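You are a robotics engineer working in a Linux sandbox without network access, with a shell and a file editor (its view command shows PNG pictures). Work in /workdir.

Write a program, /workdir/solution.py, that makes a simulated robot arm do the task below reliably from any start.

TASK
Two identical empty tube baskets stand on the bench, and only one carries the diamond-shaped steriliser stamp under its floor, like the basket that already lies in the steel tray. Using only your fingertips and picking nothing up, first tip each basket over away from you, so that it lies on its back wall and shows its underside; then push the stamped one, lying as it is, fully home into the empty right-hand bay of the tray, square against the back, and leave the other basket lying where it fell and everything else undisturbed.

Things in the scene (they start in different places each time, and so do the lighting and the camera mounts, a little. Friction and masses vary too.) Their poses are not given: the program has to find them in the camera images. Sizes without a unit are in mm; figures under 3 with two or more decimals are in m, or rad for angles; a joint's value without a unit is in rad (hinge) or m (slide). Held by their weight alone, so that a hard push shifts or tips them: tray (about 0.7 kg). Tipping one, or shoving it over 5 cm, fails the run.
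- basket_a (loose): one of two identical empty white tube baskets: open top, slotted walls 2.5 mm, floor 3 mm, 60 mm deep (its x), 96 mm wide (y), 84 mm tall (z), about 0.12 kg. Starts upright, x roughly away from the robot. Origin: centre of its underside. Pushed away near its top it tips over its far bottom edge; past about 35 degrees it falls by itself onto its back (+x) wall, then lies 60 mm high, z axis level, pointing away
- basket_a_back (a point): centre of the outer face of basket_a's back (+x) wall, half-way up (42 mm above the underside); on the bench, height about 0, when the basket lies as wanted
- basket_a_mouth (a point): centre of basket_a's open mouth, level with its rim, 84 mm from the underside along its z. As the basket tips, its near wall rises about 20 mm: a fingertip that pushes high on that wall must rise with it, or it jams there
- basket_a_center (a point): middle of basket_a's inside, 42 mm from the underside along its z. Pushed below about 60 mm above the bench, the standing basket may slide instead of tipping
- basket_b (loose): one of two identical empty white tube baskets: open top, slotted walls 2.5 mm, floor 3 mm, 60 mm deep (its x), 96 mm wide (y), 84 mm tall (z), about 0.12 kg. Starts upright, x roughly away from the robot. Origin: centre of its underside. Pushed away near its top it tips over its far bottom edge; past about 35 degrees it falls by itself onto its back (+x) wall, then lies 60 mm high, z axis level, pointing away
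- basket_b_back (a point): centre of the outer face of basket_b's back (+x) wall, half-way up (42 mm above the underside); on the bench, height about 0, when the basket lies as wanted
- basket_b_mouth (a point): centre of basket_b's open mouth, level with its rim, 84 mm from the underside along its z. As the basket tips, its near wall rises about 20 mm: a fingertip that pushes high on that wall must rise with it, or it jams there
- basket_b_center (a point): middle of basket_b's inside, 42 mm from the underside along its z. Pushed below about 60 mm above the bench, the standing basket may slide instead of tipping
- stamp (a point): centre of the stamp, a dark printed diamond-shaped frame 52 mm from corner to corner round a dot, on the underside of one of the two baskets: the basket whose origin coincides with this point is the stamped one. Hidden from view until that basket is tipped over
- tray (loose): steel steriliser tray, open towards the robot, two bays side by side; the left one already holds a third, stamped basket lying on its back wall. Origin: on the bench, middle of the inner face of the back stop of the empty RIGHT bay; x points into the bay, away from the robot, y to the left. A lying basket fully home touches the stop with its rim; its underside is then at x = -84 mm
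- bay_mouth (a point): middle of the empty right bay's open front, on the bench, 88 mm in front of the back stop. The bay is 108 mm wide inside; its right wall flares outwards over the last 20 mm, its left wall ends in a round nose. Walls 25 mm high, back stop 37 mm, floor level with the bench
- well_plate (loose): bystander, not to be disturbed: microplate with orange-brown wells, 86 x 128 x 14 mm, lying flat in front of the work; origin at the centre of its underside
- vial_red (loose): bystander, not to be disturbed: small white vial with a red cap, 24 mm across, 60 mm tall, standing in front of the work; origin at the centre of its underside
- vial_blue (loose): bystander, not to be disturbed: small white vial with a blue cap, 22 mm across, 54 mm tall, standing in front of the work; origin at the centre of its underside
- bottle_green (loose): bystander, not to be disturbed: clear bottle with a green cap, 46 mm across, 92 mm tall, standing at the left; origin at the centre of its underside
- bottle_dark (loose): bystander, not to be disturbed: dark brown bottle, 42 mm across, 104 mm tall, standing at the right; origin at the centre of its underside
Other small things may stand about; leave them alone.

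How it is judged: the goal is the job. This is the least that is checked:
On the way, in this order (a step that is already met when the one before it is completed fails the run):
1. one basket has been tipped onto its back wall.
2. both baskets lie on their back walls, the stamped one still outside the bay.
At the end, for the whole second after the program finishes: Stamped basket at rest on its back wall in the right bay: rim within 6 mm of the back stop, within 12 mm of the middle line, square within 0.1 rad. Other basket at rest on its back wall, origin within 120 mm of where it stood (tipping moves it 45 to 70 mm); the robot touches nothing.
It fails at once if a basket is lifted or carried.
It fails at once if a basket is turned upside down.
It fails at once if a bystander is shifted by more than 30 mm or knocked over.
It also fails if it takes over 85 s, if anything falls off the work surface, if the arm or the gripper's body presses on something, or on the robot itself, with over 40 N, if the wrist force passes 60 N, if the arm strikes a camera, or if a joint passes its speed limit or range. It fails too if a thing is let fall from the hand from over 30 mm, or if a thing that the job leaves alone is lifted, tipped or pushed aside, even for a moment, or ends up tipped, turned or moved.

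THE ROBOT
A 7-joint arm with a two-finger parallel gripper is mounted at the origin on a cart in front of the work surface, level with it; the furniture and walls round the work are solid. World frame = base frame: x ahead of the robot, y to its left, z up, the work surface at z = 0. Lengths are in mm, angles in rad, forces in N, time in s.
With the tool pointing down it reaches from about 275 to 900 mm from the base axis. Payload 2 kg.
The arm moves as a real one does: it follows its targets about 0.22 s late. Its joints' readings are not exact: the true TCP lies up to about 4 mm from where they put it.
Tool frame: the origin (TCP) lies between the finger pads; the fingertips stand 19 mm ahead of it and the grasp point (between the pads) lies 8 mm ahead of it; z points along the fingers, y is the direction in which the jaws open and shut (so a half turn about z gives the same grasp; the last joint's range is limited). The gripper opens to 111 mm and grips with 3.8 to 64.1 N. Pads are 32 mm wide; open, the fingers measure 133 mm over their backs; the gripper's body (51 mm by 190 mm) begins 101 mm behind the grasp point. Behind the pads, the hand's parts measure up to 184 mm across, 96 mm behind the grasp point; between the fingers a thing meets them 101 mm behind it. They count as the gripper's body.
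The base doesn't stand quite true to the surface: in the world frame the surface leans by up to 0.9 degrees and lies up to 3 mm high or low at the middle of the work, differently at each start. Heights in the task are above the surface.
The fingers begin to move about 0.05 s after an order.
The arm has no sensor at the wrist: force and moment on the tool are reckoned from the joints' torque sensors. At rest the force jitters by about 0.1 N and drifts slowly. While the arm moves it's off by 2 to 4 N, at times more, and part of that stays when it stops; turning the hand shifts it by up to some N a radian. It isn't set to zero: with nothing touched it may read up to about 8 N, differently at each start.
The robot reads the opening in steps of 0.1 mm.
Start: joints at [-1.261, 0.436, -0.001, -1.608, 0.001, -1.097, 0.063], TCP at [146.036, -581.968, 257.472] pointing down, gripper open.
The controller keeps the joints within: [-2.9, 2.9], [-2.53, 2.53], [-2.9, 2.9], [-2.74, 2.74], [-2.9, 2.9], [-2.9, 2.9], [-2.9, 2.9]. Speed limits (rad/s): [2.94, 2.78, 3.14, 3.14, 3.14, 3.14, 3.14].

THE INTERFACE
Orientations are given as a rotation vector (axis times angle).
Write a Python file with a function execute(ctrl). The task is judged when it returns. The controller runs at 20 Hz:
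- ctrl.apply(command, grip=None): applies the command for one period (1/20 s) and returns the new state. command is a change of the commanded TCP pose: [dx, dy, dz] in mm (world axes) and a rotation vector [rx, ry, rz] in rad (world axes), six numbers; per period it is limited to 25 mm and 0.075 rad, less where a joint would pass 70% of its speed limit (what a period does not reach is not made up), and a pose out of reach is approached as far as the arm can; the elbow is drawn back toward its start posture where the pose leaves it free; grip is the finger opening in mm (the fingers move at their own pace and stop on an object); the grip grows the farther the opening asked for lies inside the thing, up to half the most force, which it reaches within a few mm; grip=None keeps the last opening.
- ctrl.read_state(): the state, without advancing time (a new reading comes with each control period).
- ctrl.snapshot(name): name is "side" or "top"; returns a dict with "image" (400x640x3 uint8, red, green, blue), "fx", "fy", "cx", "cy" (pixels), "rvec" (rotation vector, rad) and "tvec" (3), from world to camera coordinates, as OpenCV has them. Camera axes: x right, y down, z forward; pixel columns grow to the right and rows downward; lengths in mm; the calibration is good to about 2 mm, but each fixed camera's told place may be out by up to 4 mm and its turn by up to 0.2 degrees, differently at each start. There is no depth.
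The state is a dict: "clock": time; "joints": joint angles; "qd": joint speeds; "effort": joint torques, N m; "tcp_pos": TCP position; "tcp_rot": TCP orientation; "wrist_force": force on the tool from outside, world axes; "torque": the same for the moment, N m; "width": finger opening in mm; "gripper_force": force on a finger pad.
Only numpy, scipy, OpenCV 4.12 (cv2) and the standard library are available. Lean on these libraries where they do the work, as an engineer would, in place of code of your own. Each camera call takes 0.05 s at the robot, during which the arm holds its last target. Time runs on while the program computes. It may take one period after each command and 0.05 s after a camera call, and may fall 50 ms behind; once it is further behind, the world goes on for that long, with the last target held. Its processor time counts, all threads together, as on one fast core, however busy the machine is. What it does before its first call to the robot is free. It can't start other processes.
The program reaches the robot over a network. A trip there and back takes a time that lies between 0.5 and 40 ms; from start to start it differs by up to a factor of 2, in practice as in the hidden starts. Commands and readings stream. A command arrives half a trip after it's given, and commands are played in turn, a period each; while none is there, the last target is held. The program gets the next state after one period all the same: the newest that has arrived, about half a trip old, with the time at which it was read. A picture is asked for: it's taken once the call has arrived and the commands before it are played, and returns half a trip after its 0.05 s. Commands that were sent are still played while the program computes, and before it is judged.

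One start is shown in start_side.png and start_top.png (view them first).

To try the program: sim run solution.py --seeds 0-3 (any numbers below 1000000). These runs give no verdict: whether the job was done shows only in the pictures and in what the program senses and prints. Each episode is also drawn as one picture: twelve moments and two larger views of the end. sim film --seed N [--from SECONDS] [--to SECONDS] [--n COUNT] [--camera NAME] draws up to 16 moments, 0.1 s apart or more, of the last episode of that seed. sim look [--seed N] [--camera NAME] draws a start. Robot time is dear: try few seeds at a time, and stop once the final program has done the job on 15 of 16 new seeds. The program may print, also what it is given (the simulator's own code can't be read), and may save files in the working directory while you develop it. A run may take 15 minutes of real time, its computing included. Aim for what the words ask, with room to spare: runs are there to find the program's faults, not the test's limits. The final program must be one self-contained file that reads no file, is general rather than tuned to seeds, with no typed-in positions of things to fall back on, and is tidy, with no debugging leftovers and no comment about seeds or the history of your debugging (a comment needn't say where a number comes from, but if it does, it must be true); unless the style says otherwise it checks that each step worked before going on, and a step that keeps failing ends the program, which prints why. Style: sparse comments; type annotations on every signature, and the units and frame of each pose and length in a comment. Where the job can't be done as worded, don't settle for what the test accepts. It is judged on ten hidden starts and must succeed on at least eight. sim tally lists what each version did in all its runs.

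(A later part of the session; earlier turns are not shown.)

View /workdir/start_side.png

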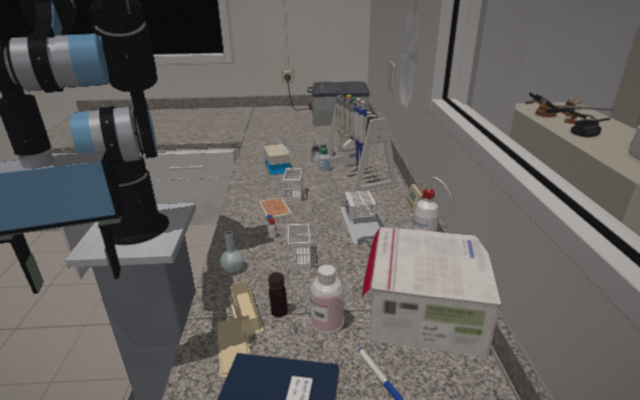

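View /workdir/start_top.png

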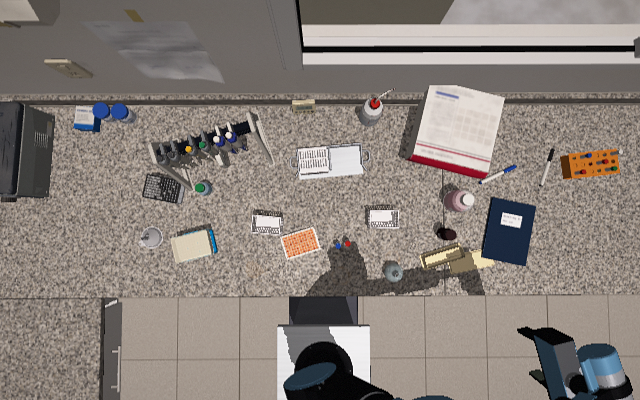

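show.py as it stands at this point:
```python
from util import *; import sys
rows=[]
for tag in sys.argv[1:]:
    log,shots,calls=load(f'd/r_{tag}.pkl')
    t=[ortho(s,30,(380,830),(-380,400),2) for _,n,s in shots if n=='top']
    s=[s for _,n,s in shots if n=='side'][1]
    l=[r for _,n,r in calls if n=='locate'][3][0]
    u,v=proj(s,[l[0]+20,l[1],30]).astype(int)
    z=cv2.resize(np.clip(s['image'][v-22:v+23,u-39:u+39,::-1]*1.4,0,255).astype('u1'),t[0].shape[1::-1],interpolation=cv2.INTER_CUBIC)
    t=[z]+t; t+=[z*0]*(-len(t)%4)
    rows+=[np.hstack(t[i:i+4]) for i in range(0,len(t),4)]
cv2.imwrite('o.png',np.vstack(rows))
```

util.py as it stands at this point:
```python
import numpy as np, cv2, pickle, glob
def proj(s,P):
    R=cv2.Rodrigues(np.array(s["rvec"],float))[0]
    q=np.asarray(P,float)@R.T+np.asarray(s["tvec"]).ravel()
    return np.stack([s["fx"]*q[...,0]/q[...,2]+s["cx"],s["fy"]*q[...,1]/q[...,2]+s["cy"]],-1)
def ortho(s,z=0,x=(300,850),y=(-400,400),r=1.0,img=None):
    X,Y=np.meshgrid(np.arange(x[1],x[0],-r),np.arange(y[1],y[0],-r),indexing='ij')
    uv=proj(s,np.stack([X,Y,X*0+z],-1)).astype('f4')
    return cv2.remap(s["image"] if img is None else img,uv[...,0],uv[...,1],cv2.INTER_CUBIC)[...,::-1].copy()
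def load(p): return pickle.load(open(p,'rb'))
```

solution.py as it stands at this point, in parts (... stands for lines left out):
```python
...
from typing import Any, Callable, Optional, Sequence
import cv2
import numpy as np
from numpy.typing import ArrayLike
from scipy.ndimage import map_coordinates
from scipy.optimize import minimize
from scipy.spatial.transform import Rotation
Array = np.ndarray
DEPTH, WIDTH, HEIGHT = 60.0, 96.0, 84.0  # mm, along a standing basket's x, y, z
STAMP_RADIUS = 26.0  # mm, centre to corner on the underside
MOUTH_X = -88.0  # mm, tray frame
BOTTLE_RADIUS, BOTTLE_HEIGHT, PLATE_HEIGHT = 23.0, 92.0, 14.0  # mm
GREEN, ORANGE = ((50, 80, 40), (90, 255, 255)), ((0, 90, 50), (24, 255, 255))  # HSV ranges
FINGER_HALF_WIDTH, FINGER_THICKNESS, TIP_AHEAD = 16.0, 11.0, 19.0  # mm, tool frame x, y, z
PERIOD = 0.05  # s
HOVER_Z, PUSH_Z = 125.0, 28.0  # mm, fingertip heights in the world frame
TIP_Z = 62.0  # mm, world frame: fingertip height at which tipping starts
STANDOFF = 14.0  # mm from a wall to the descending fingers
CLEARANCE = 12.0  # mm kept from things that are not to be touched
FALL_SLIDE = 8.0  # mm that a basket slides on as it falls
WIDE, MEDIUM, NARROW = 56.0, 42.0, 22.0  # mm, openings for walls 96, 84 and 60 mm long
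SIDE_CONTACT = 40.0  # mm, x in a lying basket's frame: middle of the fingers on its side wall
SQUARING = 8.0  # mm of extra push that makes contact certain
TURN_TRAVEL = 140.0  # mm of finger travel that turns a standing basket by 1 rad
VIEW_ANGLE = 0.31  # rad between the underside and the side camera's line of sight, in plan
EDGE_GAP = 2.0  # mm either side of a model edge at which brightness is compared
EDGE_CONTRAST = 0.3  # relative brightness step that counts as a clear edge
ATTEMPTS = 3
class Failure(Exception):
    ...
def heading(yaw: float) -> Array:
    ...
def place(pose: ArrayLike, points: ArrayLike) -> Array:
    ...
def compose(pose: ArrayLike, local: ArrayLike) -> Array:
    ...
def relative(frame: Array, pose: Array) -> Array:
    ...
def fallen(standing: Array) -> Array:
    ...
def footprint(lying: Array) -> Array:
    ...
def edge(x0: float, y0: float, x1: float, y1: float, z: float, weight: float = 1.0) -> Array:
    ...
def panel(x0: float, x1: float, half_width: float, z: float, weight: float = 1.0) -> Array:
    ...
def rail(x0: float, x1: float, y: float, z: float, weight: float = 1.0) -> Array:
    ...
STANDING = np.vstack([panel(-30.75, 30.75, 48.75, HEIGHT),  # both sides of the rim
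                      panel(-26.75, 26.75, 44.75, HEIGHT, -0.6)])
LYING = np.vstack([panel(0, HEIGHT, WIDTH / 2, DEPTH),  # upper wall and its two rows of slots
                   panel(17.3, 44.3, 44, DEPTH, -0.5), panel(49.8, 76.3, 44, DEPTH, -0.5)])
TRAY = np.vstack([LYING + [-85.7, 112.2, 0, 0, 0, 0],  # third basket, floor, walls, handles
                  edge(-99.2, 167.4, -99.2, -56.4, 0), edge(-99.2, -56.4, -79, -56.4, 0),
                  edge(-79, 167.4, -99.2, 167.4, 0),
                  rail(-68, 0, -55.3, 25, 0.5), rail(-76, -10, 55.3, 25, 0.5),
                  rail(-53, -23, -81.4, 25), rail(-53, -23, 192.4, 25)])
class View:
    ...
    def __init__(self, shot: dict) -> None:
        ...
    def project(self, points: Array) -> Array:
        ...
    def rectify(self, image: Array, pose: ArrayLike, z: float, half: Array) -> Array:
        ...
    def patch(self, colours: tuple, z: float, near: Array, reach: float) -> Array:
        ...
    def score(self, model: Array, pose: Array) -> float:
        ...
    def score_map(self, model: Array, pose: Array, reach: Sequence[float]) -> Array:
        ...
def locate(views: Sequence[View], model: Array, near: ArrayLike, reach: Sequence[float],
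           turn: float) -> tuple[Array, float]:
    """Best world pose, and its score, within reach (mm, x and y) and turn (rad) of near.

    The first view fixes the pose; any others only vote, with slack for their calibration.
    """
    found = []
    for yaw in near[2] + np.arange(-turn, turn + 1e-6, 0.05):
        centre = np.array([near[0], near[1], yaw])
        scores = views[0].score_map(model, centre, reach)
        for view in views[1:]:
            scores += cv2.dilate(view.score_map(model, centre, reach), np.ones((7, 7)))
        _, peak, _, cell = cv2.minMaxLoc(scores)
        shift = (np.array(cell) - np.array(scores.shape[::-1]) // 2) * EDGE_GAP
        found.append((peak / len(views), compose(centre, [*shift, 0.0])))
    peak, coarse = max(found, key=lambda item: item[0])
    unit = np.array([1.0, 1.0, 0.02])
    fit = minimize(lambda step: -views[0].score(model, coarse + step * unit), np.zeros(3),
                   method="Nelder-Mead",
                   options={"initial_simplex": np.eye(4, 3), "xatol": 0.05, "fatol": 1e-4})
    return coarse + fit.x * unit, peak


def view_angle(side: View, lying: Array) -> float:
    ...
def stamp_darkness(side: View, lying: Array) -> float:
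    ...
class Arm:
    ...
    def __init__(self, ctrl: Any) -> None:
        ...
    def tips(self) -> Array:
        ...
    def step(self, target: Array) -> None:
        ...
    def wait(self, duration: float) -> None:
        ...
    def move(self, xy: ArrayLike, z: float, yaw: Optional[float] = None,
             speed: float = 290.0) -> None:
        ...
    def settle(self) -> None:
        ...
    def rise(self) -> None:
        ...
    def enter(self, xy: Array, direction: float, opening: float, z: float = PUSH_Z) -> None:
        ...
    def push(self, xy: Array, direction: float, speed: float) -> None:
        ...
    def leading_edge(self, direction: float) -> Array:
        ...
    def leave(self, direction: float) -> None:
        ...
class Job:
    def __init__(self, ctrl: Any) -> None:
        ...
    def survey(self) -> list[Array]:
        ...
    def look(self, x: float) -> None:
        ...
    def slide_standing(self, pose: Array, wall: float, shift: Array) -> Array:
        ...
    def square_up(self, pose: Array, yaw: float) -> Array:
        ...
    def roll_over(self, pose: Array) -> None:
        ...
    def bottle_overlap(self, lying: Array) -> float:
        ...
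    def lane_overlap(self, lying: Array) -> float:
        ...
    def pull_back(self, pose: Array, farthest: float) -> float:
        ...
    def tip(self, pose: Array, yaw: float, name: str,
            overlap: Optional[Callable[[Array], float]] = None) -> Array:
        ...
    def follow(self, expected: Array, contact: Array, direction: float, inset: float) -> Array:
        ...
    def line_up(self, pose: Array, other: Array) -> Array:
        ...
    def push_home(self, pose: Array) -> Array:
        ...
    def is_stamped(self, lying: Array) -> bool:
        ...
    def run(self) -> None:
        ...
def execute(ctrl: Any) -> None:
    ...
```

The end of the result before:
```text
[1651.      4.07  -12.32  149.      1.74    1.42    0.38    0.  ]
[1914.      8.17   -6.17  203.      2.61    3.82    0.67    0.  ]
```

```bash
cd /workdir; cat solution.py hook.py > dev.py; sim run dev.py --seeds 106-111 > log1.txt; grep -v "STANDING near\|1 TRAY\|1 LYING\|drawn" log1.txt | cut -c1-190; python3 show.py $(grep tag log1.txt | awk '{print $2}')
```

View /workdir/o.png

```text
seed 106: ran (52.03 s, 0.15 s of it while the program computed)
  peaks (forces smoothed over 0.04 s; joint_speed as a share of its limit): {'wrist_N': 2.13, 'joint_speed': 0.54}
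  printed:
    0.0 view_angle [558.21 179.41  -0.14] -> -0.11724487477319342 
    6.4 square_up [520.58 184.7   -0.14] 0.2878434823861379 -> [570.96 196.15   0.29] 
    6.4 bottle_overlap [607.4  206.94   0.29] -> -59.85641803269567 
    6.4 pull_back [570.96 196.15   0.29] 530.581399948256 -> 40.38046939039236 
    7.3 pull_back [570.96 196.15   0.29] 530.581399948256 -> 40.38046939039236 
    11.4 slide_standing [570.96 196.15   0.29] 3.141592653589793 [-40.38   0.  ] -> [530.58 196.15   0.29] 
    17.2 locate 2 LYING near [567.02 206.94   0.29] -> [564.86 202.21   0.28] 0.55
    17.2 view_angle [564.86 202.21   0.28] -> 0.3053469521436622 
    17.2 stamp_darkness [564.86 202.21   0.28] -> 0.27695787 
    20.5 square_up [ 494.95 -234.6    -0.21] -0.20586614862640157 -> [ 502.95 -234.6    -0.21] 
    20.5 lane_overlap [ 540.15 -242.37   -0.21] -> -30.822476122719877 
    20.5 pull_back [ 502.95 -234.6    -0.21] 504.94765736731335 -> -2.0 
    20.5 pull_back [ 502.95 -234.6    -0.21] 504.94765736731335 -> -2.0 
    25.2 locate 2 LYING near [ 540.15 -242.37   -0.21] -> [ 536.6  -239.89   -0.22] 0.45
    35.8 follow [572.86 -92.81  -0.01] [613.34 -42.1 ] -1.5820523435447282 48.0 -> [569.91 -93.34  -0.02] rel [-210.06   -1.46   -0.01] bias [0.05 4.28]
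    44.4 follow [685.98 -93.78  -0.02] [685.97 -88.83] -0.01633798836745194 42.0 -> [683.6  -95.66   0.01] rel [-95.97  -1.7    0.03] bias [2.34 4.24]
    50.5 follow [695.6  -94.18  -0.02] [698.09 -91.72] -0.01633798836745194 42.0 -> [695.13 -94.86  -0.02] rel [-85.15  -0.58  -0.01] bias [2.97 4.23]
    The left basket is home: 1.1 mm from the stop, -0.6 mm off the middle line, turned -0.006 rad.
    tag 780_95
seed 107: ran (18.01 s, 0.19 s of it while the program computed)
  peaks (forces smoothed over 0.04 s; joint_speed as a share of its limit): {'wrist_N': 2.11, 'joint_speed': 0.29}
  printed:
    0.0 view_angle [552.22 187.41  -0.01] -> 0.0015328020690041863 
    6.0 square_up [514.22 187.96  -0.01] 0.29403566880961146 -> [552.26 195.42   0.29] 
    6.0 bottle_overlap [588.63 206.43   0.29] -> -34.42248242765368 
    6.0 pull_back [552.26 195.42   0.29] 524.2242249355827 -> 28.03531900298981 
    7.0 pull_back [552.26 195.42   0.29] 524.2242249355827 -> 28.03531900298981 
    10.8 slide_standing [552.26 195.42   0.29] 3.141592653589793 [-28.04   0.  ] -> [524.22 195.42   0.29] 
    16.6 locate 2 LYING near [560.59 206.43   0.29] -> [578.46 211.23   0.27] 0.20
    Stopped: lost sight of the left basket while tipping it.
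    tag 785_67
seed 108: ran (55.82 s, 0.17 s of it while the program computed)
  peaks (forces smoothed over 0.04 s; joint_speed as a share of its limit): {'wrist_N': 2.57, 'joint_speed': 0.34}
  printed:
    0.0 view_angle [533.11 209.98   0.02] -> 0.03993546861548321 
    5.8 square_up [495.12 209.06   0.02] 0.29421109184499183 -> [529.28 215.37   0.29] 
    5.8 bottle_overlap [565.65 226.39   0.29] -> -32.10758895454131 
    5.8 pull_back [529.28 215.37   0.29] 505.1171294107041 -> 24.160928212871852 
    6.8 pull_back [529.28 215.37   0.29] 505.1171294107041 -> 24.160928212871852 
    10.5 slide_standing [529.28 215.37   0.29] 3.141592653589793 [-24.16   0.  ] -> [505.12 215.37   0.29] 
    16.3 locate 2 LYING near [541.48 226.39   0.29] -> [570.15 232.89   0.29] 0.47
    16.3 view_angle [570.15 232.89   0.29] -> 0.3340336102014235 
    16.3 stamp_darkness [570.15 232.89   0.29] -> 0.34310752 
    19.9 square_up [ 502.63 -205.94    0.2 ] 0.05 -> [ 525.92 -210.97    0.05] 
    19.9 lane_overlap [ 563.88 -209.07    0.05] -> -64.70386172682393 
    19.9 pull_back [ 525.92 -210.97    0.05] 512.6255114829421 -> 13.297653641780698 
    20.9 pull_back [ 525.92 -210.97    0.05] 512.6255114829421 -> 13.297653641780698 
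    24.3 slide_standing [ 525.92 -210.97    0.05] 3.141592653589793 [-13.3   0. ] -> [ 512.63 -210.97    0.05] 
    30.1 locate 2 LYING near [ 550.58 -209.07    0.05] -> [ 565.4  -207.65    0.04] 0.59
    39.9 follow [578.15 -13.4   -0.09] [622.9   32.72] -1.663375513041969 48.0 -> [576.02 -16.6   -0.09] rel [-207.31   -3.42   -0.  ] bias [0.51 5.47]
    48.5 follow [689.16 -23.7   -0.09] [689.36 -18.63] -0.0928464972267605 42.0 -> [690.23 -25.07  -0.1 ] rel [-92.8   -1.23  -0.  ] bias [-0.95  5.6 ]
    54.3 follow [699.1  -24.66  -0.09] [698.57 -20.75] -0.0928464972267605 42.0 -> [699.4  -26.33  -0.09] rel [-85.07  -1.34   0.  ] bias [-0.83  5.59]
    The left basket is home: 1.1 mm from the stop, -1.3 mm off the middle line, turned 0.000 rad.
    tag 782_32
seed 109: ran (49.55 s, 0.18 s of it while the program computed)
  peaks (forces smoothed over 0.04 s; joint_speed as a share of its limit): {'wrist_N': 3.02, 'joint_speed': 0.33}
  printed:
    0.0 view_angle [543.51 185.82   0.01] -> 0.013178492137057865 
    6.0 square_up [505.51 185.43   0.01] 0.3068872251780764 -> [542.28 192.38   0.31] 
    6.0 bottle_overlap [578.5  203.85   0.31] -> -38.583399349802335 
    6.0 pull_back [542.28 192.38   0.31] 515.5092098975717 -> 26.765825446531608 
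    6.9 pull_back [542.28 192.38   0.31] 515.5092098975717 -> 26.765825446531608 
    10.7 slide_standing [542.28 192.38   0.31] 3.141592653589793 [-26.77   0.  ] -> [515.51 192.38   0.31] 
    16.5 locate 2 LYING near [551.73 203.85   0.31] -> [551.19 200.76   0.31] 0.54
    16.5 view_angle [551.19 200.76   0.31] -> 0.319085602499988 
    16.5 stamp_darkness [551.19 200.76   0.31] -> 0.30975658 
    19.6 square_up [ 514.21 -167.31    0.  ] 0.001804591358537578 -> [ 522.21 -167.31    0.  ] 
    19.6 lane_overlap [ 560.21 -167.24    0.  ] -> -10.378158661913858 
    19.6 pull_back [ 522.21 -167.31    0.  ] 524.210952763301 -> -2.0 
    19.6 pull_back [ 522.21 -167.31    0.  ] 524.210952763301 -> -2.0 
    24.1 locate 2 LYING near [ 560.21 -167.24    0.  ] -> [ 576.65 -185.63    0.  ] 0.53
    33.6 follow [559.19 -33.4   -0.04] [601.13  15.44] -1.6090583010519925 48.0 -> [558.28 -39.43  -0.03] rel [-209.79   -5.98    0.  ] bias [0.32 8.28]
    42.2 follow [674.22 -37.8   -0.04] [674.07 -29.55] -0.03747140704911684 42.0 -> [672.66 -39.03  -0.03] rel [-94.67  -1.68   0.01] bias [1.36 8.24]
    48.1 follow [683.39 -37.81  -0.04] [684.88 -31.3 ] -0.03747140704911684 42.0 -> [682.93 -39.04  -0.05] rel [-85.25  -1.01  -0.01] bias [1.97 8.22]
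    The left basket is home: 1.2 mm from the stop, -1.0 mm off the middle line, turned -0.008 rad.
    tag 768_41
seed 110: ran (52.04 s, 0.27 s of it while the program computed)
  peaks (forces smoothed over 0.04 s; joint_speed as a share of its limit): {'wrist_N': 3.55, 'joint_speed': 0.54}
  printed:
    0.0 view_angle [525.21 231.17   0.1 ] -> 0.10337889264790662 
    5.8 square_up [487.39 227.49   0.1 ] 0.30376344349047474 -> [515.2  231.95   0.3 ] 
    5.8 bottle_overlap [551.46 243.32   0.3 ] -> -17.50151583610932 
    5.8 pull_back [515.2  231.95   0.3 ] 497.38691227877985 -> 17.812090276650565 
    6.8 pull_back [515.2  231.95   0.3 ] 497.38691227877985 -> 17.812090276650565 
    10.3 slide_standing [515.2  231.95   0.3 ] 3.141592653589793 [-17.81   0.  ] -> [497.39 231.95   0.3 ] 
    16.2 locate 2 LYING near [533.65 243.32   0.3 ] -> [532.08 240.34   0.3 ] 0.44
    16.2 view_angle [532.08 240.34   0.3 ] -> 0.3106034733251482 
    16.2 stamp_darkness [532.08 240.34   0.3 ] -> 0.3447635 
    19.4 square_up [ 481.9  -210.87   -0.1 ] -0.10184180284906576 -> [ 489.9  -210.87   -0.1 ] 
    19.4 lane_overlap [ 527.7  -214.73   -0.1 ] -> -35.117146041870825 
    19.4 pull_back [ 489.9  -210.87   -0.1 ] 491.89563192619937 -> -2.0 
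    19.4 pull_back [ 489.9  -210.87   -0.1 ] 491.89563192619937 -> -2.0 
    24.0 locate 2 LYING near [ 527.7  -214.73   -0.1 ] -> [ 524.23 -214.28   -0.1 ] 0.54
    34.8 follow [540.08 -59.86  -0.  ] [580.29  -9.08] -1.571004413080164 48.0 -> [537.97 -60.51   0.01] rel [-237.35   -0.63    0.01] bias [0.   3.21]
    44.0 follow [681.32 -59.9   -0.  ] [681.13 -57.25] -0.00013728586253583321 42.0 -> [674.91 -60.43  -0.  ] rel [-104.65    1.41   -0.03] bias [6.22 3.2 ]
    50.5 follow [695.59 -61.23   0.03] [701.98 -57.07] -0.00013728586253583321 42.0 -> [695.28 -60.33   0.  ] rel [-85.72   0.47  -0.01] bias [6.71 3.2 ]
    The left basket is home: 1.7 mm from the stop, 0.5 mm off the middle line, turned -0.006 rad.
    tag 775_59
seed 111: ran (43.82 s, 0.21 s of it while the program computed)
  peaks (forces smoothed over 0.04 s; joint_speed as a share of its limit): {'wrist_N': 2.15, 'joint_speed': 0.29}
  printed:
    0.0 view_angle [553.12 191.47   0.2 ] -> 0.2190680382947709 
    5.3 square_up [515.88 183.87   0.2 ] 0.2923026235236644 -> [532.51 185.65   0.29] 
    5.3 bottle_overlap [568.9  196.6    0.29] -> -48.15942209403886 
    5.3 pull_back [532.51 185.65   0.29] 525.883119954271 -> 14.067683645489637 
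    6.2 pull_back [532.51 185.65   0.29] 525.883119954271 -> 14.067683645489637 
    9.7 slide_standing [532.51 185.65   0.29] 3.141592653589793 [-14.07   0.  ] -> [518.44 185.65   0.29] 
    15.6 locate 2 LYING near [554.83 196.6    0.29] -> [576.83 158.57   0.19] 0.14
    18.3 square_up [543.94 189.21   0.3 ] 0.2923026235236644 -> [552.24 189.1    0.29] 
    18.3 bottle_overlap [588.63 200.05   0.29] -> -44.712889423439435 
    18.3 pull_back [552.24 189.1    0.29] 525.883119954271 -> 33.9162269229154 
    19.2 pull_back [552.24 189.1    0.29] 525.883119954271 -> 33.9162269229154 
    23.1 slide_standing [552.24 189.1    0.29] 3.141592653589793 [-33.92   0.  ] -> [518.33 189.1    0.29] 
    28.9 locate 2 LYING near [554.72 200.05   0.29] -> [565.8  210.49   0.23] 0.13
    31.7 square_up [543.92 192.72   0.29] 0.2923026235236644 -> [552.03 192.74   0.29] 
    31.7 bottle_overlap [588.42 203.69   0.29] -> -41.071815851286544 
    31.7 pull_back [552.03 192.74   0.29] 525.883119954271 -> 33.839735769081045 
    32.6 pull_back [552.03 192.74   0.29] 525.883119954271 -> 33.839735769081045 
    36.5 slide_standing [552.03 192.74   0.29] 3.141592653589793 [-33.84   0.  ] -> [518.19 192.74   0.29] 
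    42.3 locate 2 LYING near [554.58 203.69   0.29] -> [527.67 194.29   0.33] 0.13
    Stopped: the left basket will not tip over.
    tag 758_86
6 run
```

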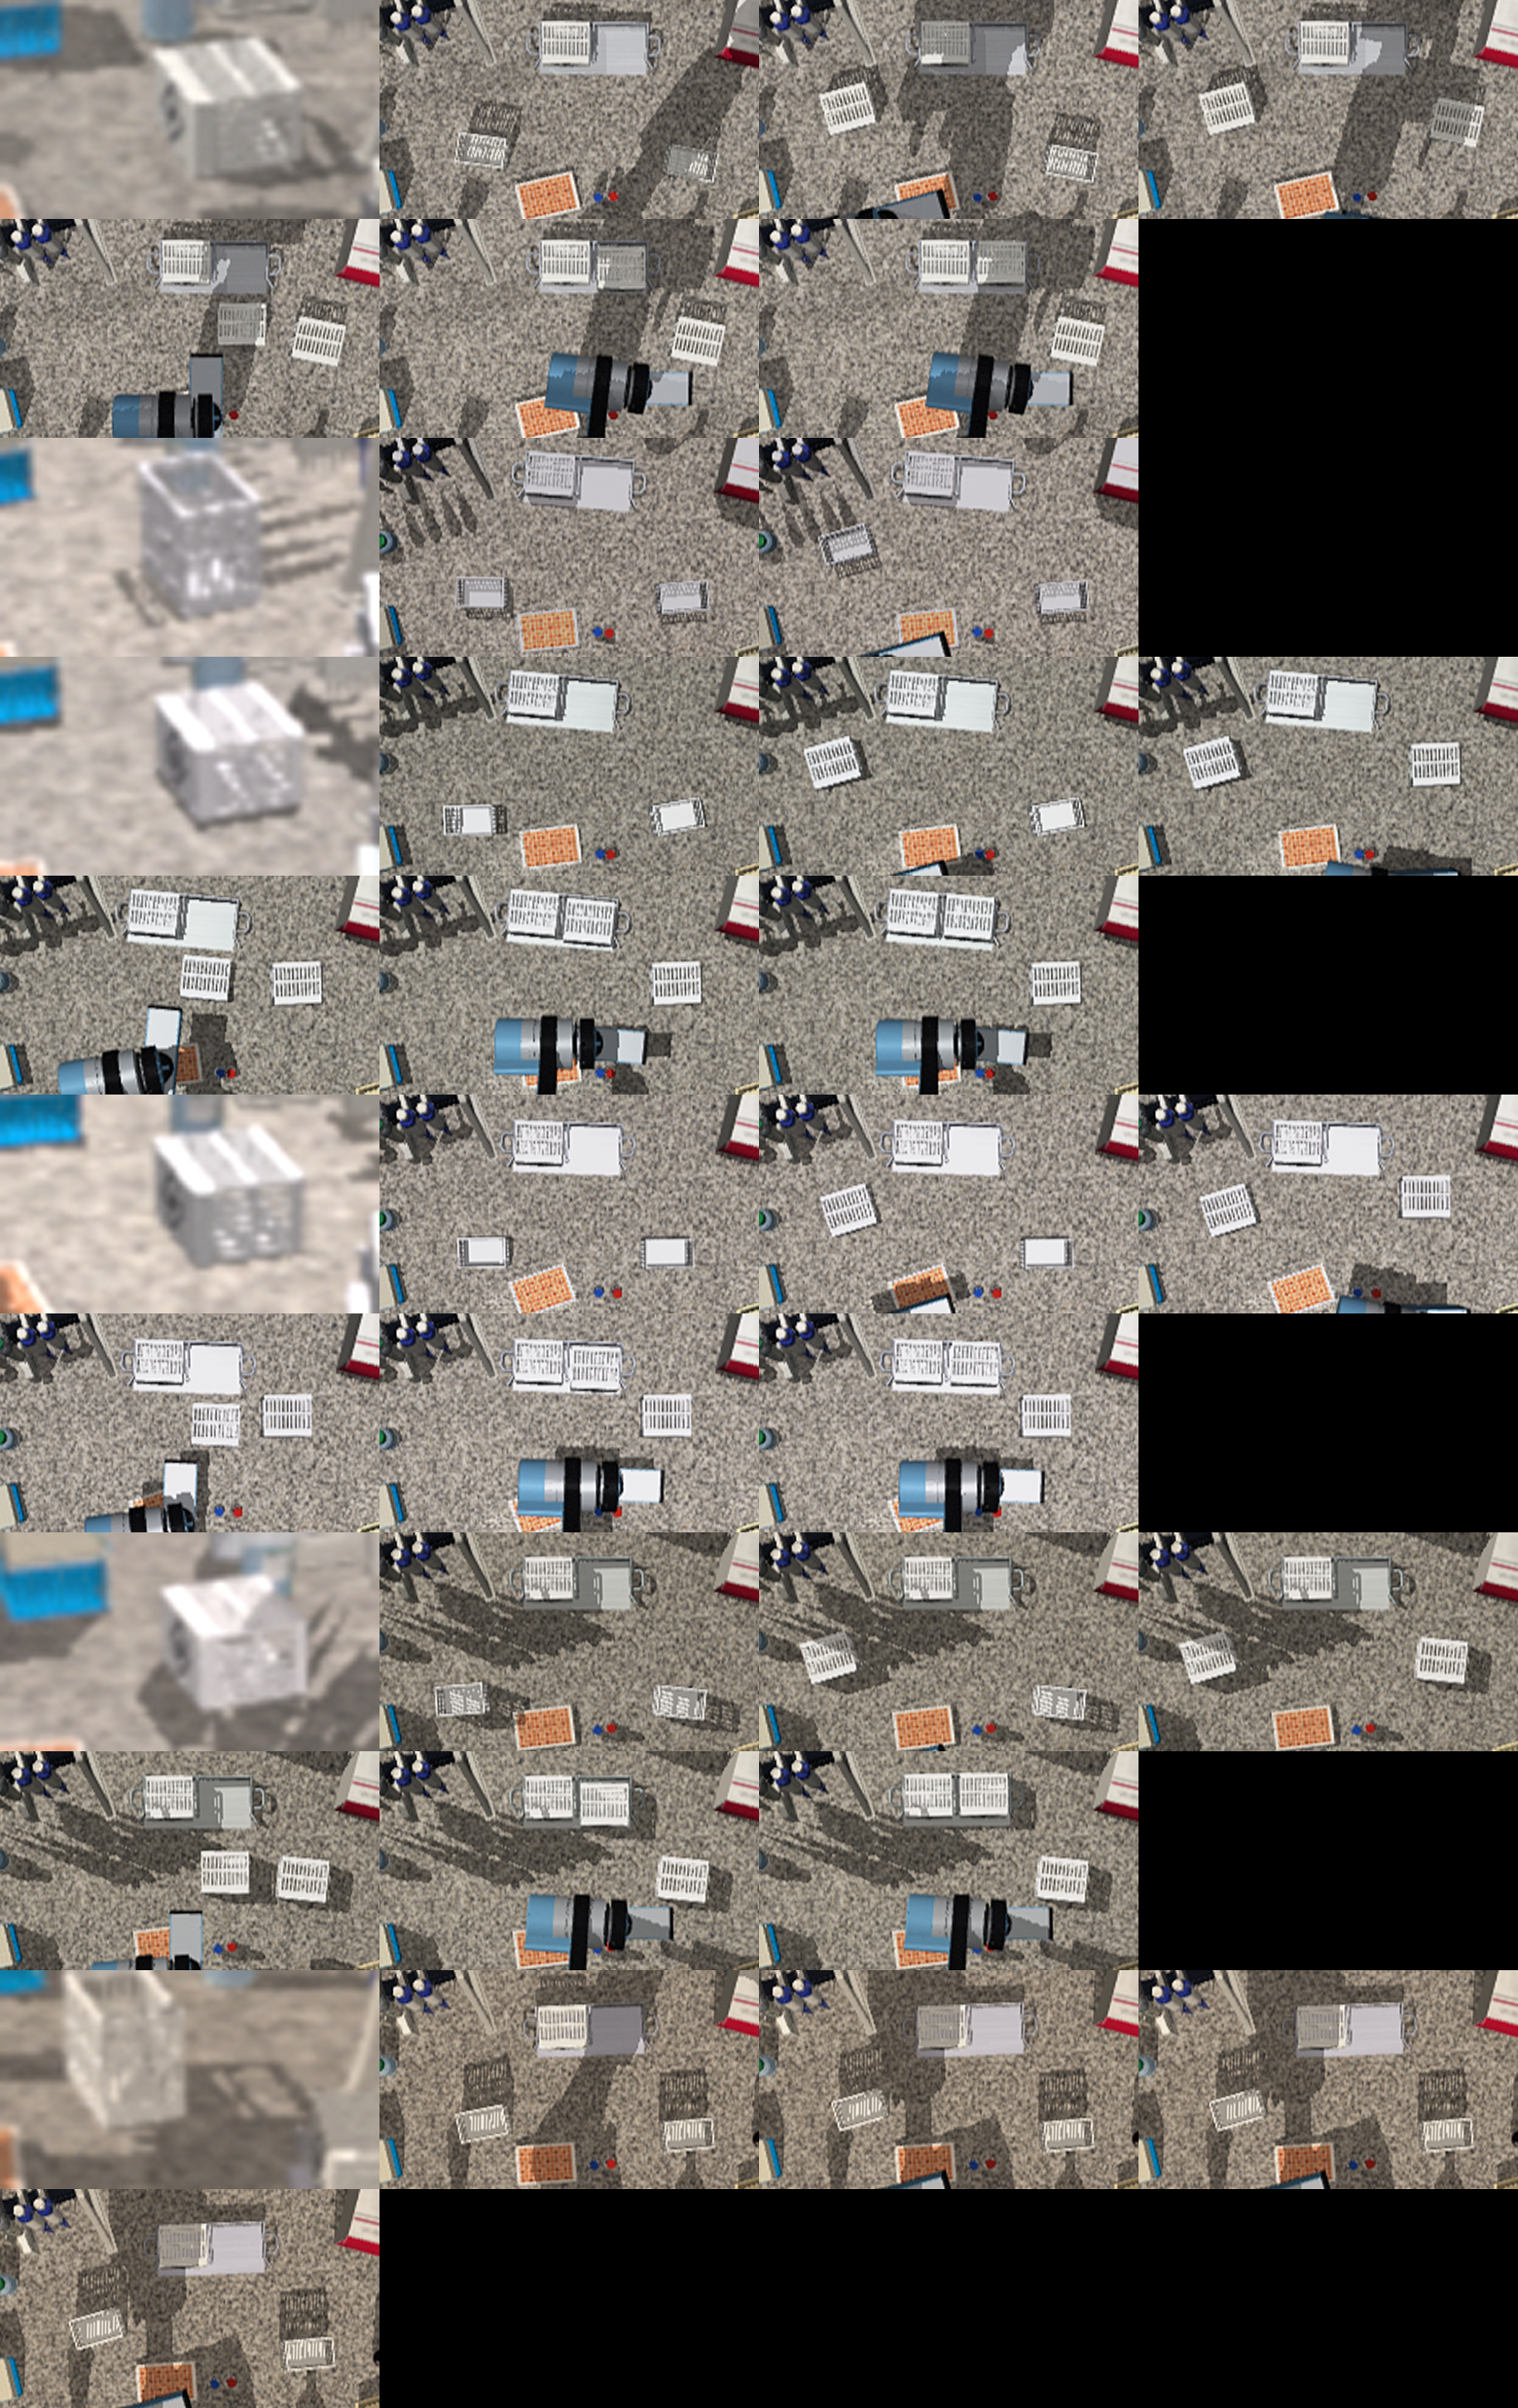

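```bash
cd /workdir; cat > zf.py <<'E'
import cv2,numpy as np,sys
R=[]
for f in sys.argv[1:]:
    im=cv2.imread(f);h,w=im.shape[0]//4,im.shape[1]//4
    t=[cv2.resize(im[i*h:(i+1)*h,j*w:(j+1)*w][int(h*.35):int(h*.55),int(w*.38):int(w*.56)],(240,200),interpolation=cv2.INTER_CUBIC) for i in range(4) for j in range(4)]
    R+=[np.hstack(t[:8]),np.hstack(t[8:])]
cv2.imwrite('o.png',np.clip(np.vstack(R)*1.4,0,255).astype('u1'))
E
a=$(sim film --seed 107 --from 12.2 --to 15.8 --n 16 --camera side| awk '{print $2}'); b=$(sim film --seed 111 --from 11.1 --to 14.7 --n 16 --camera side| awk '{print $2}'); c=$(sim film --seed 108 --from 11.9 --to 15.5 --n 16 --camera side| awk '{print $2}'); python3 zf.py $a $b $c
python3 -c "
from util import *
np.set_printoptions(precision=1,suppress=True)
for tag,a in (('785_67',12),('758_86',11),('768_41',12)):
  L,_,_=load(f'd/r_{tag}.pkl');print()
  for st in L[::3]:
    if a<st['clock']<a+3.8: print('%.2f'%st['clock'],st['tcp_pos']-[0,0,19],st['wrist_force'])
"; grep "STANDING" log1.txt
```

View /workdir/o.png

```text

12.07 [472.3 179.5  76.1] [-0.5  4.   1.8]
12.22 [471.6 179.3  64.6] [-0.7  4.2  1.8]
12.37 [473.  179.7  64. ] [-1.3  3.9  2.6]
12.52 [474.7 180.4  63.6] [-1.6  3.5  2. ]
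12.67 [476.2 180.9  62.8] [-1.8  3.5  2.2]
12.82 [476.2 180.8  62.5] [-1.4  3.2  2.3]
12.97 [477.9 181.5  62.9] [-1.7  3.1  1.6]
13.12 [482.2 183.6  65.6] [-1.9  3.5  1.2]
13.27 [487.  184.9  69.4] [-1.6  3.9  1.1]
13.42 [492.7 185.8  73.9] [-2.1  3.9  1.6]
13.57 [498.9 187.   78.7] [-2.   3.7  1.7]
13.72 [505.4 189.1  83.4] [-1.5  3.4  1.7]
13.87 [511.7 191.4  86.4] [-1.   2.9  2.3]
14.02 [518.1 193.4  88.3] [-1.1  3.1  1.7]
14.17 [525.  195.6  90.1] [-1.1  3.5  1.9]
14.32 [532.1 197.8  91.6] [-1.9  3.1  2.3]
14.47 [539.3 199.9  92.3] [-1.9  3.3  2.3]
14.62 [546.6 202.2  92.5] [-1.3  3.7  2.5]
14.77 [554.  204.4  92. ] [-1.   4.3  2.3]
14.92 [561.3 206.6  90.9] [-1.4  4.6  2.4]
15.07 [568.5 208.8  89.1] [-1.3  4.4  1.9]
15.22 [572.8 210.   87.3] [-0.8  4.6  1.8]
15.37 [573.9 210.3  87.4] [-0.9  4.4  1.5]
15.52 [573.1 210.1  92.9] [-0.   5.1 -1.2]
15.67 [575.2 210.9 114.6] [0.4 3.8 0.9]

11.09 [465.9 169.3  70.5] [ 0.5 -1.2  1. ]
11.24 [466.4 169.2  64.3] [ 0.4 -0.8  1.8]
11.39 [467.4 169.8  64.3] [ 0.1 -0.7  1.6]
11.54 [469.1 170.4  63.7] [ 0.3 -1.3  1.3]
11.69 [470.4 170.7  62.9] [-0.1 -1.8  1.5]
11.84 [470.5 170.7  62.7] [-0.3 -1.4  1.7]
11.99 [472.2 171.3  63.2] [-0.7 -1.9  1.5]
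12.14 [476.6 173.4  65.9] [-1.2 -2.1  0.6]
12.29 [481.3 174.8  69.7] [-0.7 -1.5  0.2]
12.44 [486.9 176.   74.2] [-1.2 -0.9 -0.4]
12.59 [493.1 177.3  79. ] [-1.1 -1.5 -0.5]
12.74 [499.8 178.7  83.7] [-1.3 -1.4  0.5]
12.89 [506.2 181.2  86.7] [-1.9 -1.2  0.6]
13.04 [512.5 183.3  88.6] [-1.1 -0.6  1.1]
13.19 [519.4 185.4  90.4] [-0.7 -0.9  0.5]
13.34 [526.4 187.6  91.8] [-0.7 -0.2 -0. ]
13.49 [533.7 189.8  92.6] [-0.4 -0.7  0.2]
13.64 [541.  191.9  92.8] [ 0.1 -0.5  1.4]
13.79 [548.3 194.2  92.3] [ 0.1 -0.5  0.5]
13.94 [555.7 196.4  91.2] [ 0.3 -0.1  1. ]
14.09 [562.9 198.5  89.5] [0.4 0.2 0.5]
14.24 [567.2 199.8  87.7] [ 0.3 -0.4  0.4]
14.39 [568.3 200.1  87.8] [ 0.2 -0.4  0.7]
14.54 [567.2 199.8  93.2] [ 1.  -0.4 -2. ]
14.69 [569.6 200.7 114.9] [ 0.5 -0.5 -0.5]

12.05 [463.1 175.5  70.3] [ 0.1 -1.2 -3.7]
12.20 [463.5 175.9  64. ] [-1.  -1.2 -2.8]
12.35 [464.7 176.1  63.9] [-1.4 -1.6 -2.8]
12.50 [467.1 176.9  63.4] [-1.7 -1.8 -2.9]
12.65 [467.7 177.2  62.6] [-1.8 -1.3 -2.7]
12.80 [467.8 177.2  62.5] [-2.1 -1.5 -2.8]
12.95 [470.7 178.5  63.5] [-2.  -1.4 -3.3]
13.10 [475.1 180.5  66.8] [-2.1 -1.1 -4.9]
13.25 [480.1 181.7  70.8] [-2.  -0.5 -5.1]
13.40 [486.1 183.   75.6] [-2.2 -0.2 -5.1]
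13.55 [492.4 184.3  80.3] [-2.6 -1.2 -3.9]
13.70 [498.9 186.5  84.6] [-2.  -1.1 -4.5]
13.85 [505.1 188.8  87.1] [-2.6 -0.8 -3.8]
14.00 [511.7 191.   89. ] [-2.3 -1.1 -4.3]
14.15 [518.6 193.3  90.7] [-2.2 -1.2 -4.2]
14.30 [525.7 195.6  91.9] [-2.1 -1.2 -4.5]
14.45 [533.  197.9  92.5] [-2.7 -2.3 -4.4]
14.60 [540.3 200.2  92.4] [-2.2 -2.1 -2.7]
14.75 [547.6 202.5  91.8] [-2.  -2.1 -3. ]
14.90 [554.8 204.8  90.4] [-1.9 -2.2 -3.2]
15.05 [561.7 207.   88.5] [-1.5 -1.6 -3.4]
15.20 [564.4 207.7  87.2] [-1.7 -2.1 -3.5]
15.35 [565.  208.   87.7] [-1.  -2.  -4.3]
15.50 [564.1 207.7  99.3] [-0.8 -1.5 -5.5]
15.65 [567.1 208.9 120.2] [-0.6  0.  -3.7]
    0.0 locate 2 STANDING near [520.52 200.     0.  ] -> [520.58 184.7   -0.14] 0.51
    0.0 locate 2 STANDING near [ 520.52 -200.      0.  ] -> [ 494.95 -234.6    -0.21] 0.38
    17.2 locate 2 STANDING near [530.58 196.15   0.29] -> [571.94 175.35   0.2 ] 0.11
    25.2 locate 2 STANDING near [ 502.95 -234.6    -0.21] -> [ 519.45 -239.36   -0.15] 0.11
    0.0 locate 2 STANDING near [525.95 200.     0.  ] -> [514.22 187.96  -0.01] 0.40
    0.0 locate 2 STANDING near [ 525.95 -200.      0.  ] -> [ 504.77 -218.      0.08] 0.47
    16.6 locate 2 STANDING near [524.22 195.42   0.29] -> [555.24 202.48   0.34] 0.14
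    0.0 locate 2 STANDING near [522.78 200.     0.  ] -> [495.12 209.06   0.02] 0.34
    0.0 locate 2 STANDING near [ 522.78 -200.      0.  ] -> [ 502.63 -205.94    0.2 ] 0.54
    16.3 locate 2 STANDING near [505.12 215.37   0.29] -> [533.29 210.09   0.23] 0.12
    30.1 locate 2 STANDING near [ 512.63 -210.97    0.05] -> [ 540.98 -209.62    0.08] 0.14
    0.0 locate 2 STANDING near [508.09 200.     0.  ] -> [505.51 185.43   0.01] 0.49
    0.0 locate 2 STANDING near [ 508.09 -200.      0.  ] -> [ 514.21 -167.31    0.  ] 0.38
    16.5 locate 2 STANDING near [515.51 192.38   0.31] -> [528.6  188.93   0.32] 0.13
    24.1 locate 2 STANDING near [ 522.21 -167.31    0.  ] -> [ 528.66 -178.21   -0.26] 0.13
    0.0 locate 2 STANDING near [515.27 200.     0.  ] -> [487.39 227.49   0.1 ] 0.50
    0.0 locate 2 STANDING near [ 515.27 -200.      0.  ] -> [ 481.9  -210.87   -0.1 ] 0.53
    16.2 locate 2 STANDING near [497.39 231.95   0.3 ] -> [522.94 241.46   0.02] 0.13
    24.0 locate 2 STANDING near [ 489.9  -210.87   -0.1 ] -> [ 471.96 -237.19   -0.06] 0.12
    0.0 locate 2 STANDING near [498.82 200.     0.  ] -> [515.88 183.87   0.2 ] 0.53
    0.0 locate 2 STANDING near [ 498.82 -200.      0.  ] -> [ 493.89 -226.88    0.09] 0.61
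    15.6 locate 2 STANDING near [518.44 185.65   0.29] -> [543.94 189.21   0.3 ] 0.43
    28.9 locate 2 STANDING near [518.33 189.1    0.29] -> [543.92 192.72   0.29] 0.47
    42.3 locate 2 STANDING near [518.19 192.74   0.29] -> [543.86 196.36   0.29] 0.49
```

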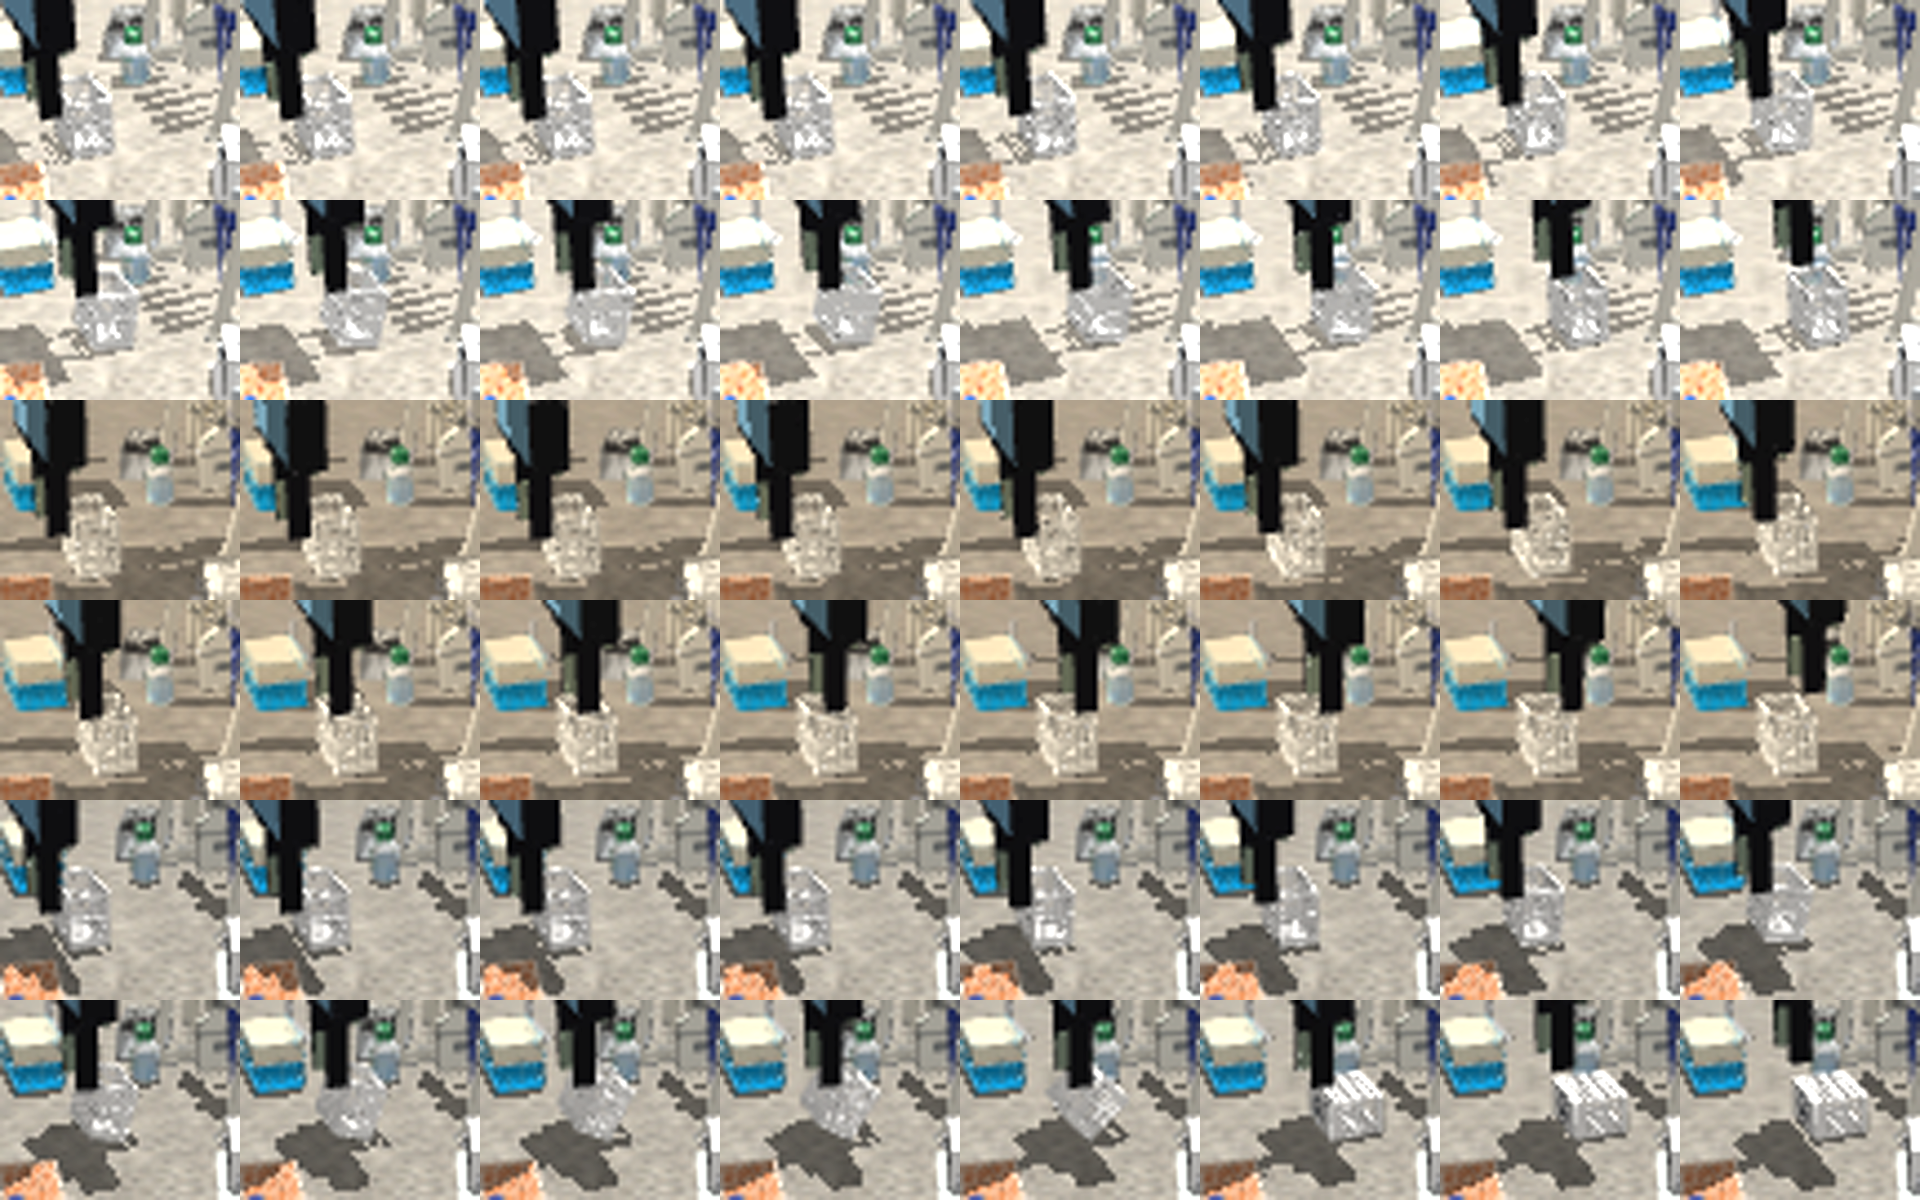

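```bash
cd /workdir; cat > e2_tail.py <<'E'
np.set_printoptions(precision=2,suppress=True,linewidth=200)
def execute(c):
    j=Job(c); l,r=j.survey(); a=j.arm
    def see(p,tag):
        j.look(p[0]-20)
        s=locate([j.top,j.side],STANDING,p,(70,50),.3); y=locate([j.top,j.side],LYING,fallen(p),(70,50),.3)
        print(tag,'from',p,'standing',s,'lying',y); return s[0]
    # edge friction: 45 degree push
    p=j.square_up(r,r[2]); e=place(p,[-30,0])
    a.push(place(p,[-30+28,-28]),p[2],30); a.leave(p[2]); q=see(p,'diag edge'); print(relative(p,q))
    # pad-face tip
    p=j.square_up(l,l[2]); a.leave(p[2]); a.opening=80.
    a.move(place(p,[-30-5+40,0]),HOVER_Z,p[2]-np.pi/2); a.wait(.3); a.move(a.target[:2],66,speed=100); a.wait(.4)
    a.move(place(p,[-30+40,0]),66); 
    for tilt,h in np.linspace([0,66],[1.0,76],40):
        a.step(np.array([*place(p,[30-60*np.cos(tilt)+h*np.sin(tilt)+40,0]),60*np.sin(tilt)+h*np.cos(tilt),a.target[3]]))
    a.wait(.3);a.rise(); see(p,'pad')
E
cat solution.py e2_tail.py > e2.py; sim run e2.py --seeds 111;  sim run e2.py --seeds 107
```

```text
seed 111: ran (20.22 s, 0.21 s of it while the program computed)
  peaks (forces smoothed over 0.04 s; joint_speed as a share of its limit): {'wrist_N': 1.57, 'joint_speed': 0.37}
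  printed:
    diag edge from [ 501.89 -226.88    0.09] standing (array([ 529.39, -245.64,    0.08]), 0.5750240166982015) lying (array([ 477.53, -254.63,    0.08]), 0.237653618767148)
    [ 25.73 -21.11  -0.  ]
    pad from [523.88 183.87   0.2 ] standing (array([543.83, 186.31,   0.2 ]), 0.4852104187011719) lying (array([512.72, 183.74,   0.19]), 0.18859961892471833)
seed 111 drawn, picture: /workdir/pics/film_16_111.png
1 run
seed 107: ran (20.19 s, 0.24 s of it while the program computed)
  peaks (forces smoothed over 0.04 s; joint_speed as a share of its limit): {'wrist_N': 1.65, 'joint_speed': 0.37}
  printed:
    diag edge from [ 512.77 -218.      0.08] standing (array([ 543.56, -237.53,    0.09]), 0.5525264104207357) lying (array([ 513.48, -244.12,    0.07]), 0.19150762493107593)
    [ 29.07 -22.     0.  ]
    pad from [522.22 187.96  -0.01] standing (array([539.64, 186.57,  -0.01]), 0.3989396095275879) lying (array([509.04, 189.56,   0.01]), 0.21815596470216503)
seed 107 drawn, picture: /workdir/pics/film_17_107.png
1 run
```

```bash
cd /workdir; cat > tipsim.py <<'E'
import numpy as np, pickle, itertools
from scipy.optimize import minimize
from scipy import signal
L,_=pickle.load(open('d/e1.pkl','rb'))
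cmd=np.array([p for _,p in L]); m=np.array([s['tcp_pos'] for s,_ in L])
def filt(u,par,dt=.005):
    t=np.arange(len(u))*.05; tt=np.arange(0,t[-1],dt); x=np.interp(tt-par[0],t,u)-u[0]
    for tau in par[1:]: a=np.exp(-dt/abs(tau)); x=signal.lfilter([1-a],[1,-a],x)
    return tt,x+u[0]
def err(par):
    e=0
    for k in range(3):
        tt,x=filt(cmd[:,k],par); e+=np.mean((np.interp(np.arange(len(m))*.05,tt,x)-m[:,k])**2)
    return e
r=minimize(err,[.08,.08,.05],method='Nelder-Mead'); PAR=r.x; print(PAR,r.fun)
cases=np.array(list(itertools.product([.2,.24,.28,.35,.5,.7],[.6,.8,1.1],[-7,-3.5,0,3.5,7],[-3,0,3])))
mub,muf,dz,dx=cases.T
def run(path):
    dt=2e-4; path=np.vstack([path[:1],path,np.repeat(path[-1:],16,0)])
    tt,X=filt(path[:,0],PAR,dt);_,Z=filt(path[:,1],PAR,dt)
    n=len(mub); x=np.full(n,-30.);z=np.full(n,33.);th=np.zeros(n);vx=x*0;vz=x*0;w=x*0
    k=1e6;c=1000;I=1150;g=9810; S=np.zeros((4,n)); hmax=x*0; off=np.zeros(n,bool)
    for i in range(1,len(tt)):
        C,Sn=np.cos(th),np.sin(th);Fx=x*0;Fz=x*0-g;T=x*0
        for j,(a,b) in enumerate(((-30,-33),(30,-33),(30,51))):
            rx=a*C+b*Sn;rz=-a*Sn+b*C;ux=vx+w*rz;uz=vz-w*rx
            N=np.maximum(-k*(z+rz)-c*uz,0)*(z+rz<0); S[j]=np.clip(S[j]-k*ux*dt,-mub*N,mub*N); f=np.clip(S[j]-c*.5*ux,-mub*N,mub*N)
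            Fx+=f;Fz+=N;T+=f*rz-N*rx
        rx=X[i]+dx-x;rz=Z[i]+dz-z;a=rx*C-rz*Sn;h=rx*Sn+rz*C+33
        ux=(X[i]-X[i-1])/dt-vx-w*rz;uz=(Z[i]-Z[i-1])/dt-vz+w*rx;un=ux*C-uz*Sn;ut=ux*Sn+uz*C
        off|=(h>83.5)&(a>-30)
        N=np.maximum(k*(a+30)+c*un,0)*(a>-30)*~off;S[3]=np.clip(S[3]+k*ut*dt,-muf*N,muf*N);f=np.clip(S[3]+c*.5*ut,-muf*N,muf*N)
        hmax=np.where(N>0,np.maximum(hmax,h),hmax)
        fx=N*C+f*Sn;fz=-N*Sn+f*C;Fx+=fx;Fz+=fz;T+=fx*rz-fz*rx
        vx+=Fx*dt;vz+=Fz*dt;w+=T/I*dt;x+=vx*dt;z+=vz*dt;th+=w*dt
    ok=abs(th-np.pi/2)<.2
    return ok,x-33,hmax
def arc(t,h): return np.c_[-60*np.cos(t)+h*np.sin(t),60*np.sin(t)+h*np.cos(t)]
def report(name,path):
    ok,sl,hm=run(path)
    print(name,'| ok by mub',[round(ok[mub==u].mean(),2) for u in np.unique(mub)],'by dz',[round(ok[(dz==u)&(mub>.22)].mean(),2) for u in np.unique(dz)],'slide',[round(np.median(sl[(mub==u)&ok])) if ok[mub==u].any() else None for u in np.unique(mub)],'max',round(sl[ok].max()))
def make(h0,h1,V,run_up,fast_to,slope=None,slow=.9):
    w=V/h0; t=np.r_[np.arange(0,fast_to,w*.05),np.arange(fast_to,1.1,slow*.05)]
    A=arc(t,h0+(h1-h0)*t/1.1); n=int(run_up/V*20+.5)
    s=60/h0 if slope is None else slope
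    return np.vstack([A[0]-np.outer(np.arange(n,0,-1)*V*.05,[1,s]),A])
if __name__=='__main__':
    np.set_printoptions(legacy='1.25')
    t=np.linspace(0,1.1,44);report('old',np.vstack([[[-64,62]],arc(t,62+12*t/1.1)]))
    for h0,h1,V,ft,sl in [(68,72,150,.4,None),(68,72,220,.4,None),(68,72,220,.6,None),(64,74,220,.5,None),(72,74,220,.5,None),(68,72,300,.6,None),(68,72,220,.5,0),(68,76,220,.5,0)]:
        report((h0,h1,V,ft,sl),make(h0,h1,V,30,ft,sl))
E
python3 tipsim.py
```

```text
[0.1284759  0.1045432  0.00174465] 5.260026634360995
old | ok by mub [0.0, 0.0, 0.13, 1.0, 1.0, 1.0] by dz [0.6, 0.6, 0.6, 0.67, 0.67] slide [None, None, 20, 10, 6, 4] max 41
(68, 72, 150, 0.4, None) | ok by mub [0.0, 0.11, 0.78, 0.98, 0.98, 0.98] by dz [0.58, 0.73, 0.8, 0.84, 0.87] slide [None, 21, 15, 9, 6, 3] max 36
(68, 72, 220, 0.4, None) | ok by mub [0.0, 0.11, 0.73, 0.98, 0.98, 0.98] by dz [0.56, 0.71, 0.8, 0.84, 0.87] slide [None, 28, 16, 10, 6, 3] max 41
(68, 72, 220, 0.6, None) | ok by mub [0.0, 0.58, 1.0, 0.93, 0.96, 0.98] by dz [0.71, 0.8, 0.93, 1.0, 1.0] slide [None, 23, 16, 12, 7, 3] max 41
(64, 74, 220, 0.5, None) | ok by mub [0.0, 0.38, 0.96, 1.0, 1.0, 1.0] by dz [0.76, 0.82, 0.87, 0.93, 0.96] slide [None, 24, 16, 10, 6, 4] max 52
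(72, 74, 220, 0.5, None) | ok by mub [0.0, 0.38, 0.96, 0.98, 0.96, 0.98] by dz [0.67, 0.82, 0.87, 0.93, 0.96] slide [None, 22, 16, 11, 7, 3] max 41
(68, 72, 300, 0.6, None) | ok by mub [0.0, 0.56, 0.98, 0.96, 0.96, 0.98] by dz [0.71, 0.8, 0.91, 1.0, 1.0] slide [None, 26, 18, 13, 8, 3] max 46
(68, 72, 220, 0.5, 0) | ok by mub [0.0, 0.0, 0.38, 0.87, 0.87, 0.91] by dz [0.4, 0.44, 0.64, 0.78, 0.76] slide [None, None, 28, 19, 11, 3] max 41
(68, 76, 220, 0.5, 0) | ok by mub [0.0, 0.0, 0.58, 0.93, 0.93, 0.98] by dz [0.44, 0.64, 0.78, 0.8, 0.76] slide [None, None, 27, 17, 10, 3] max 46
```

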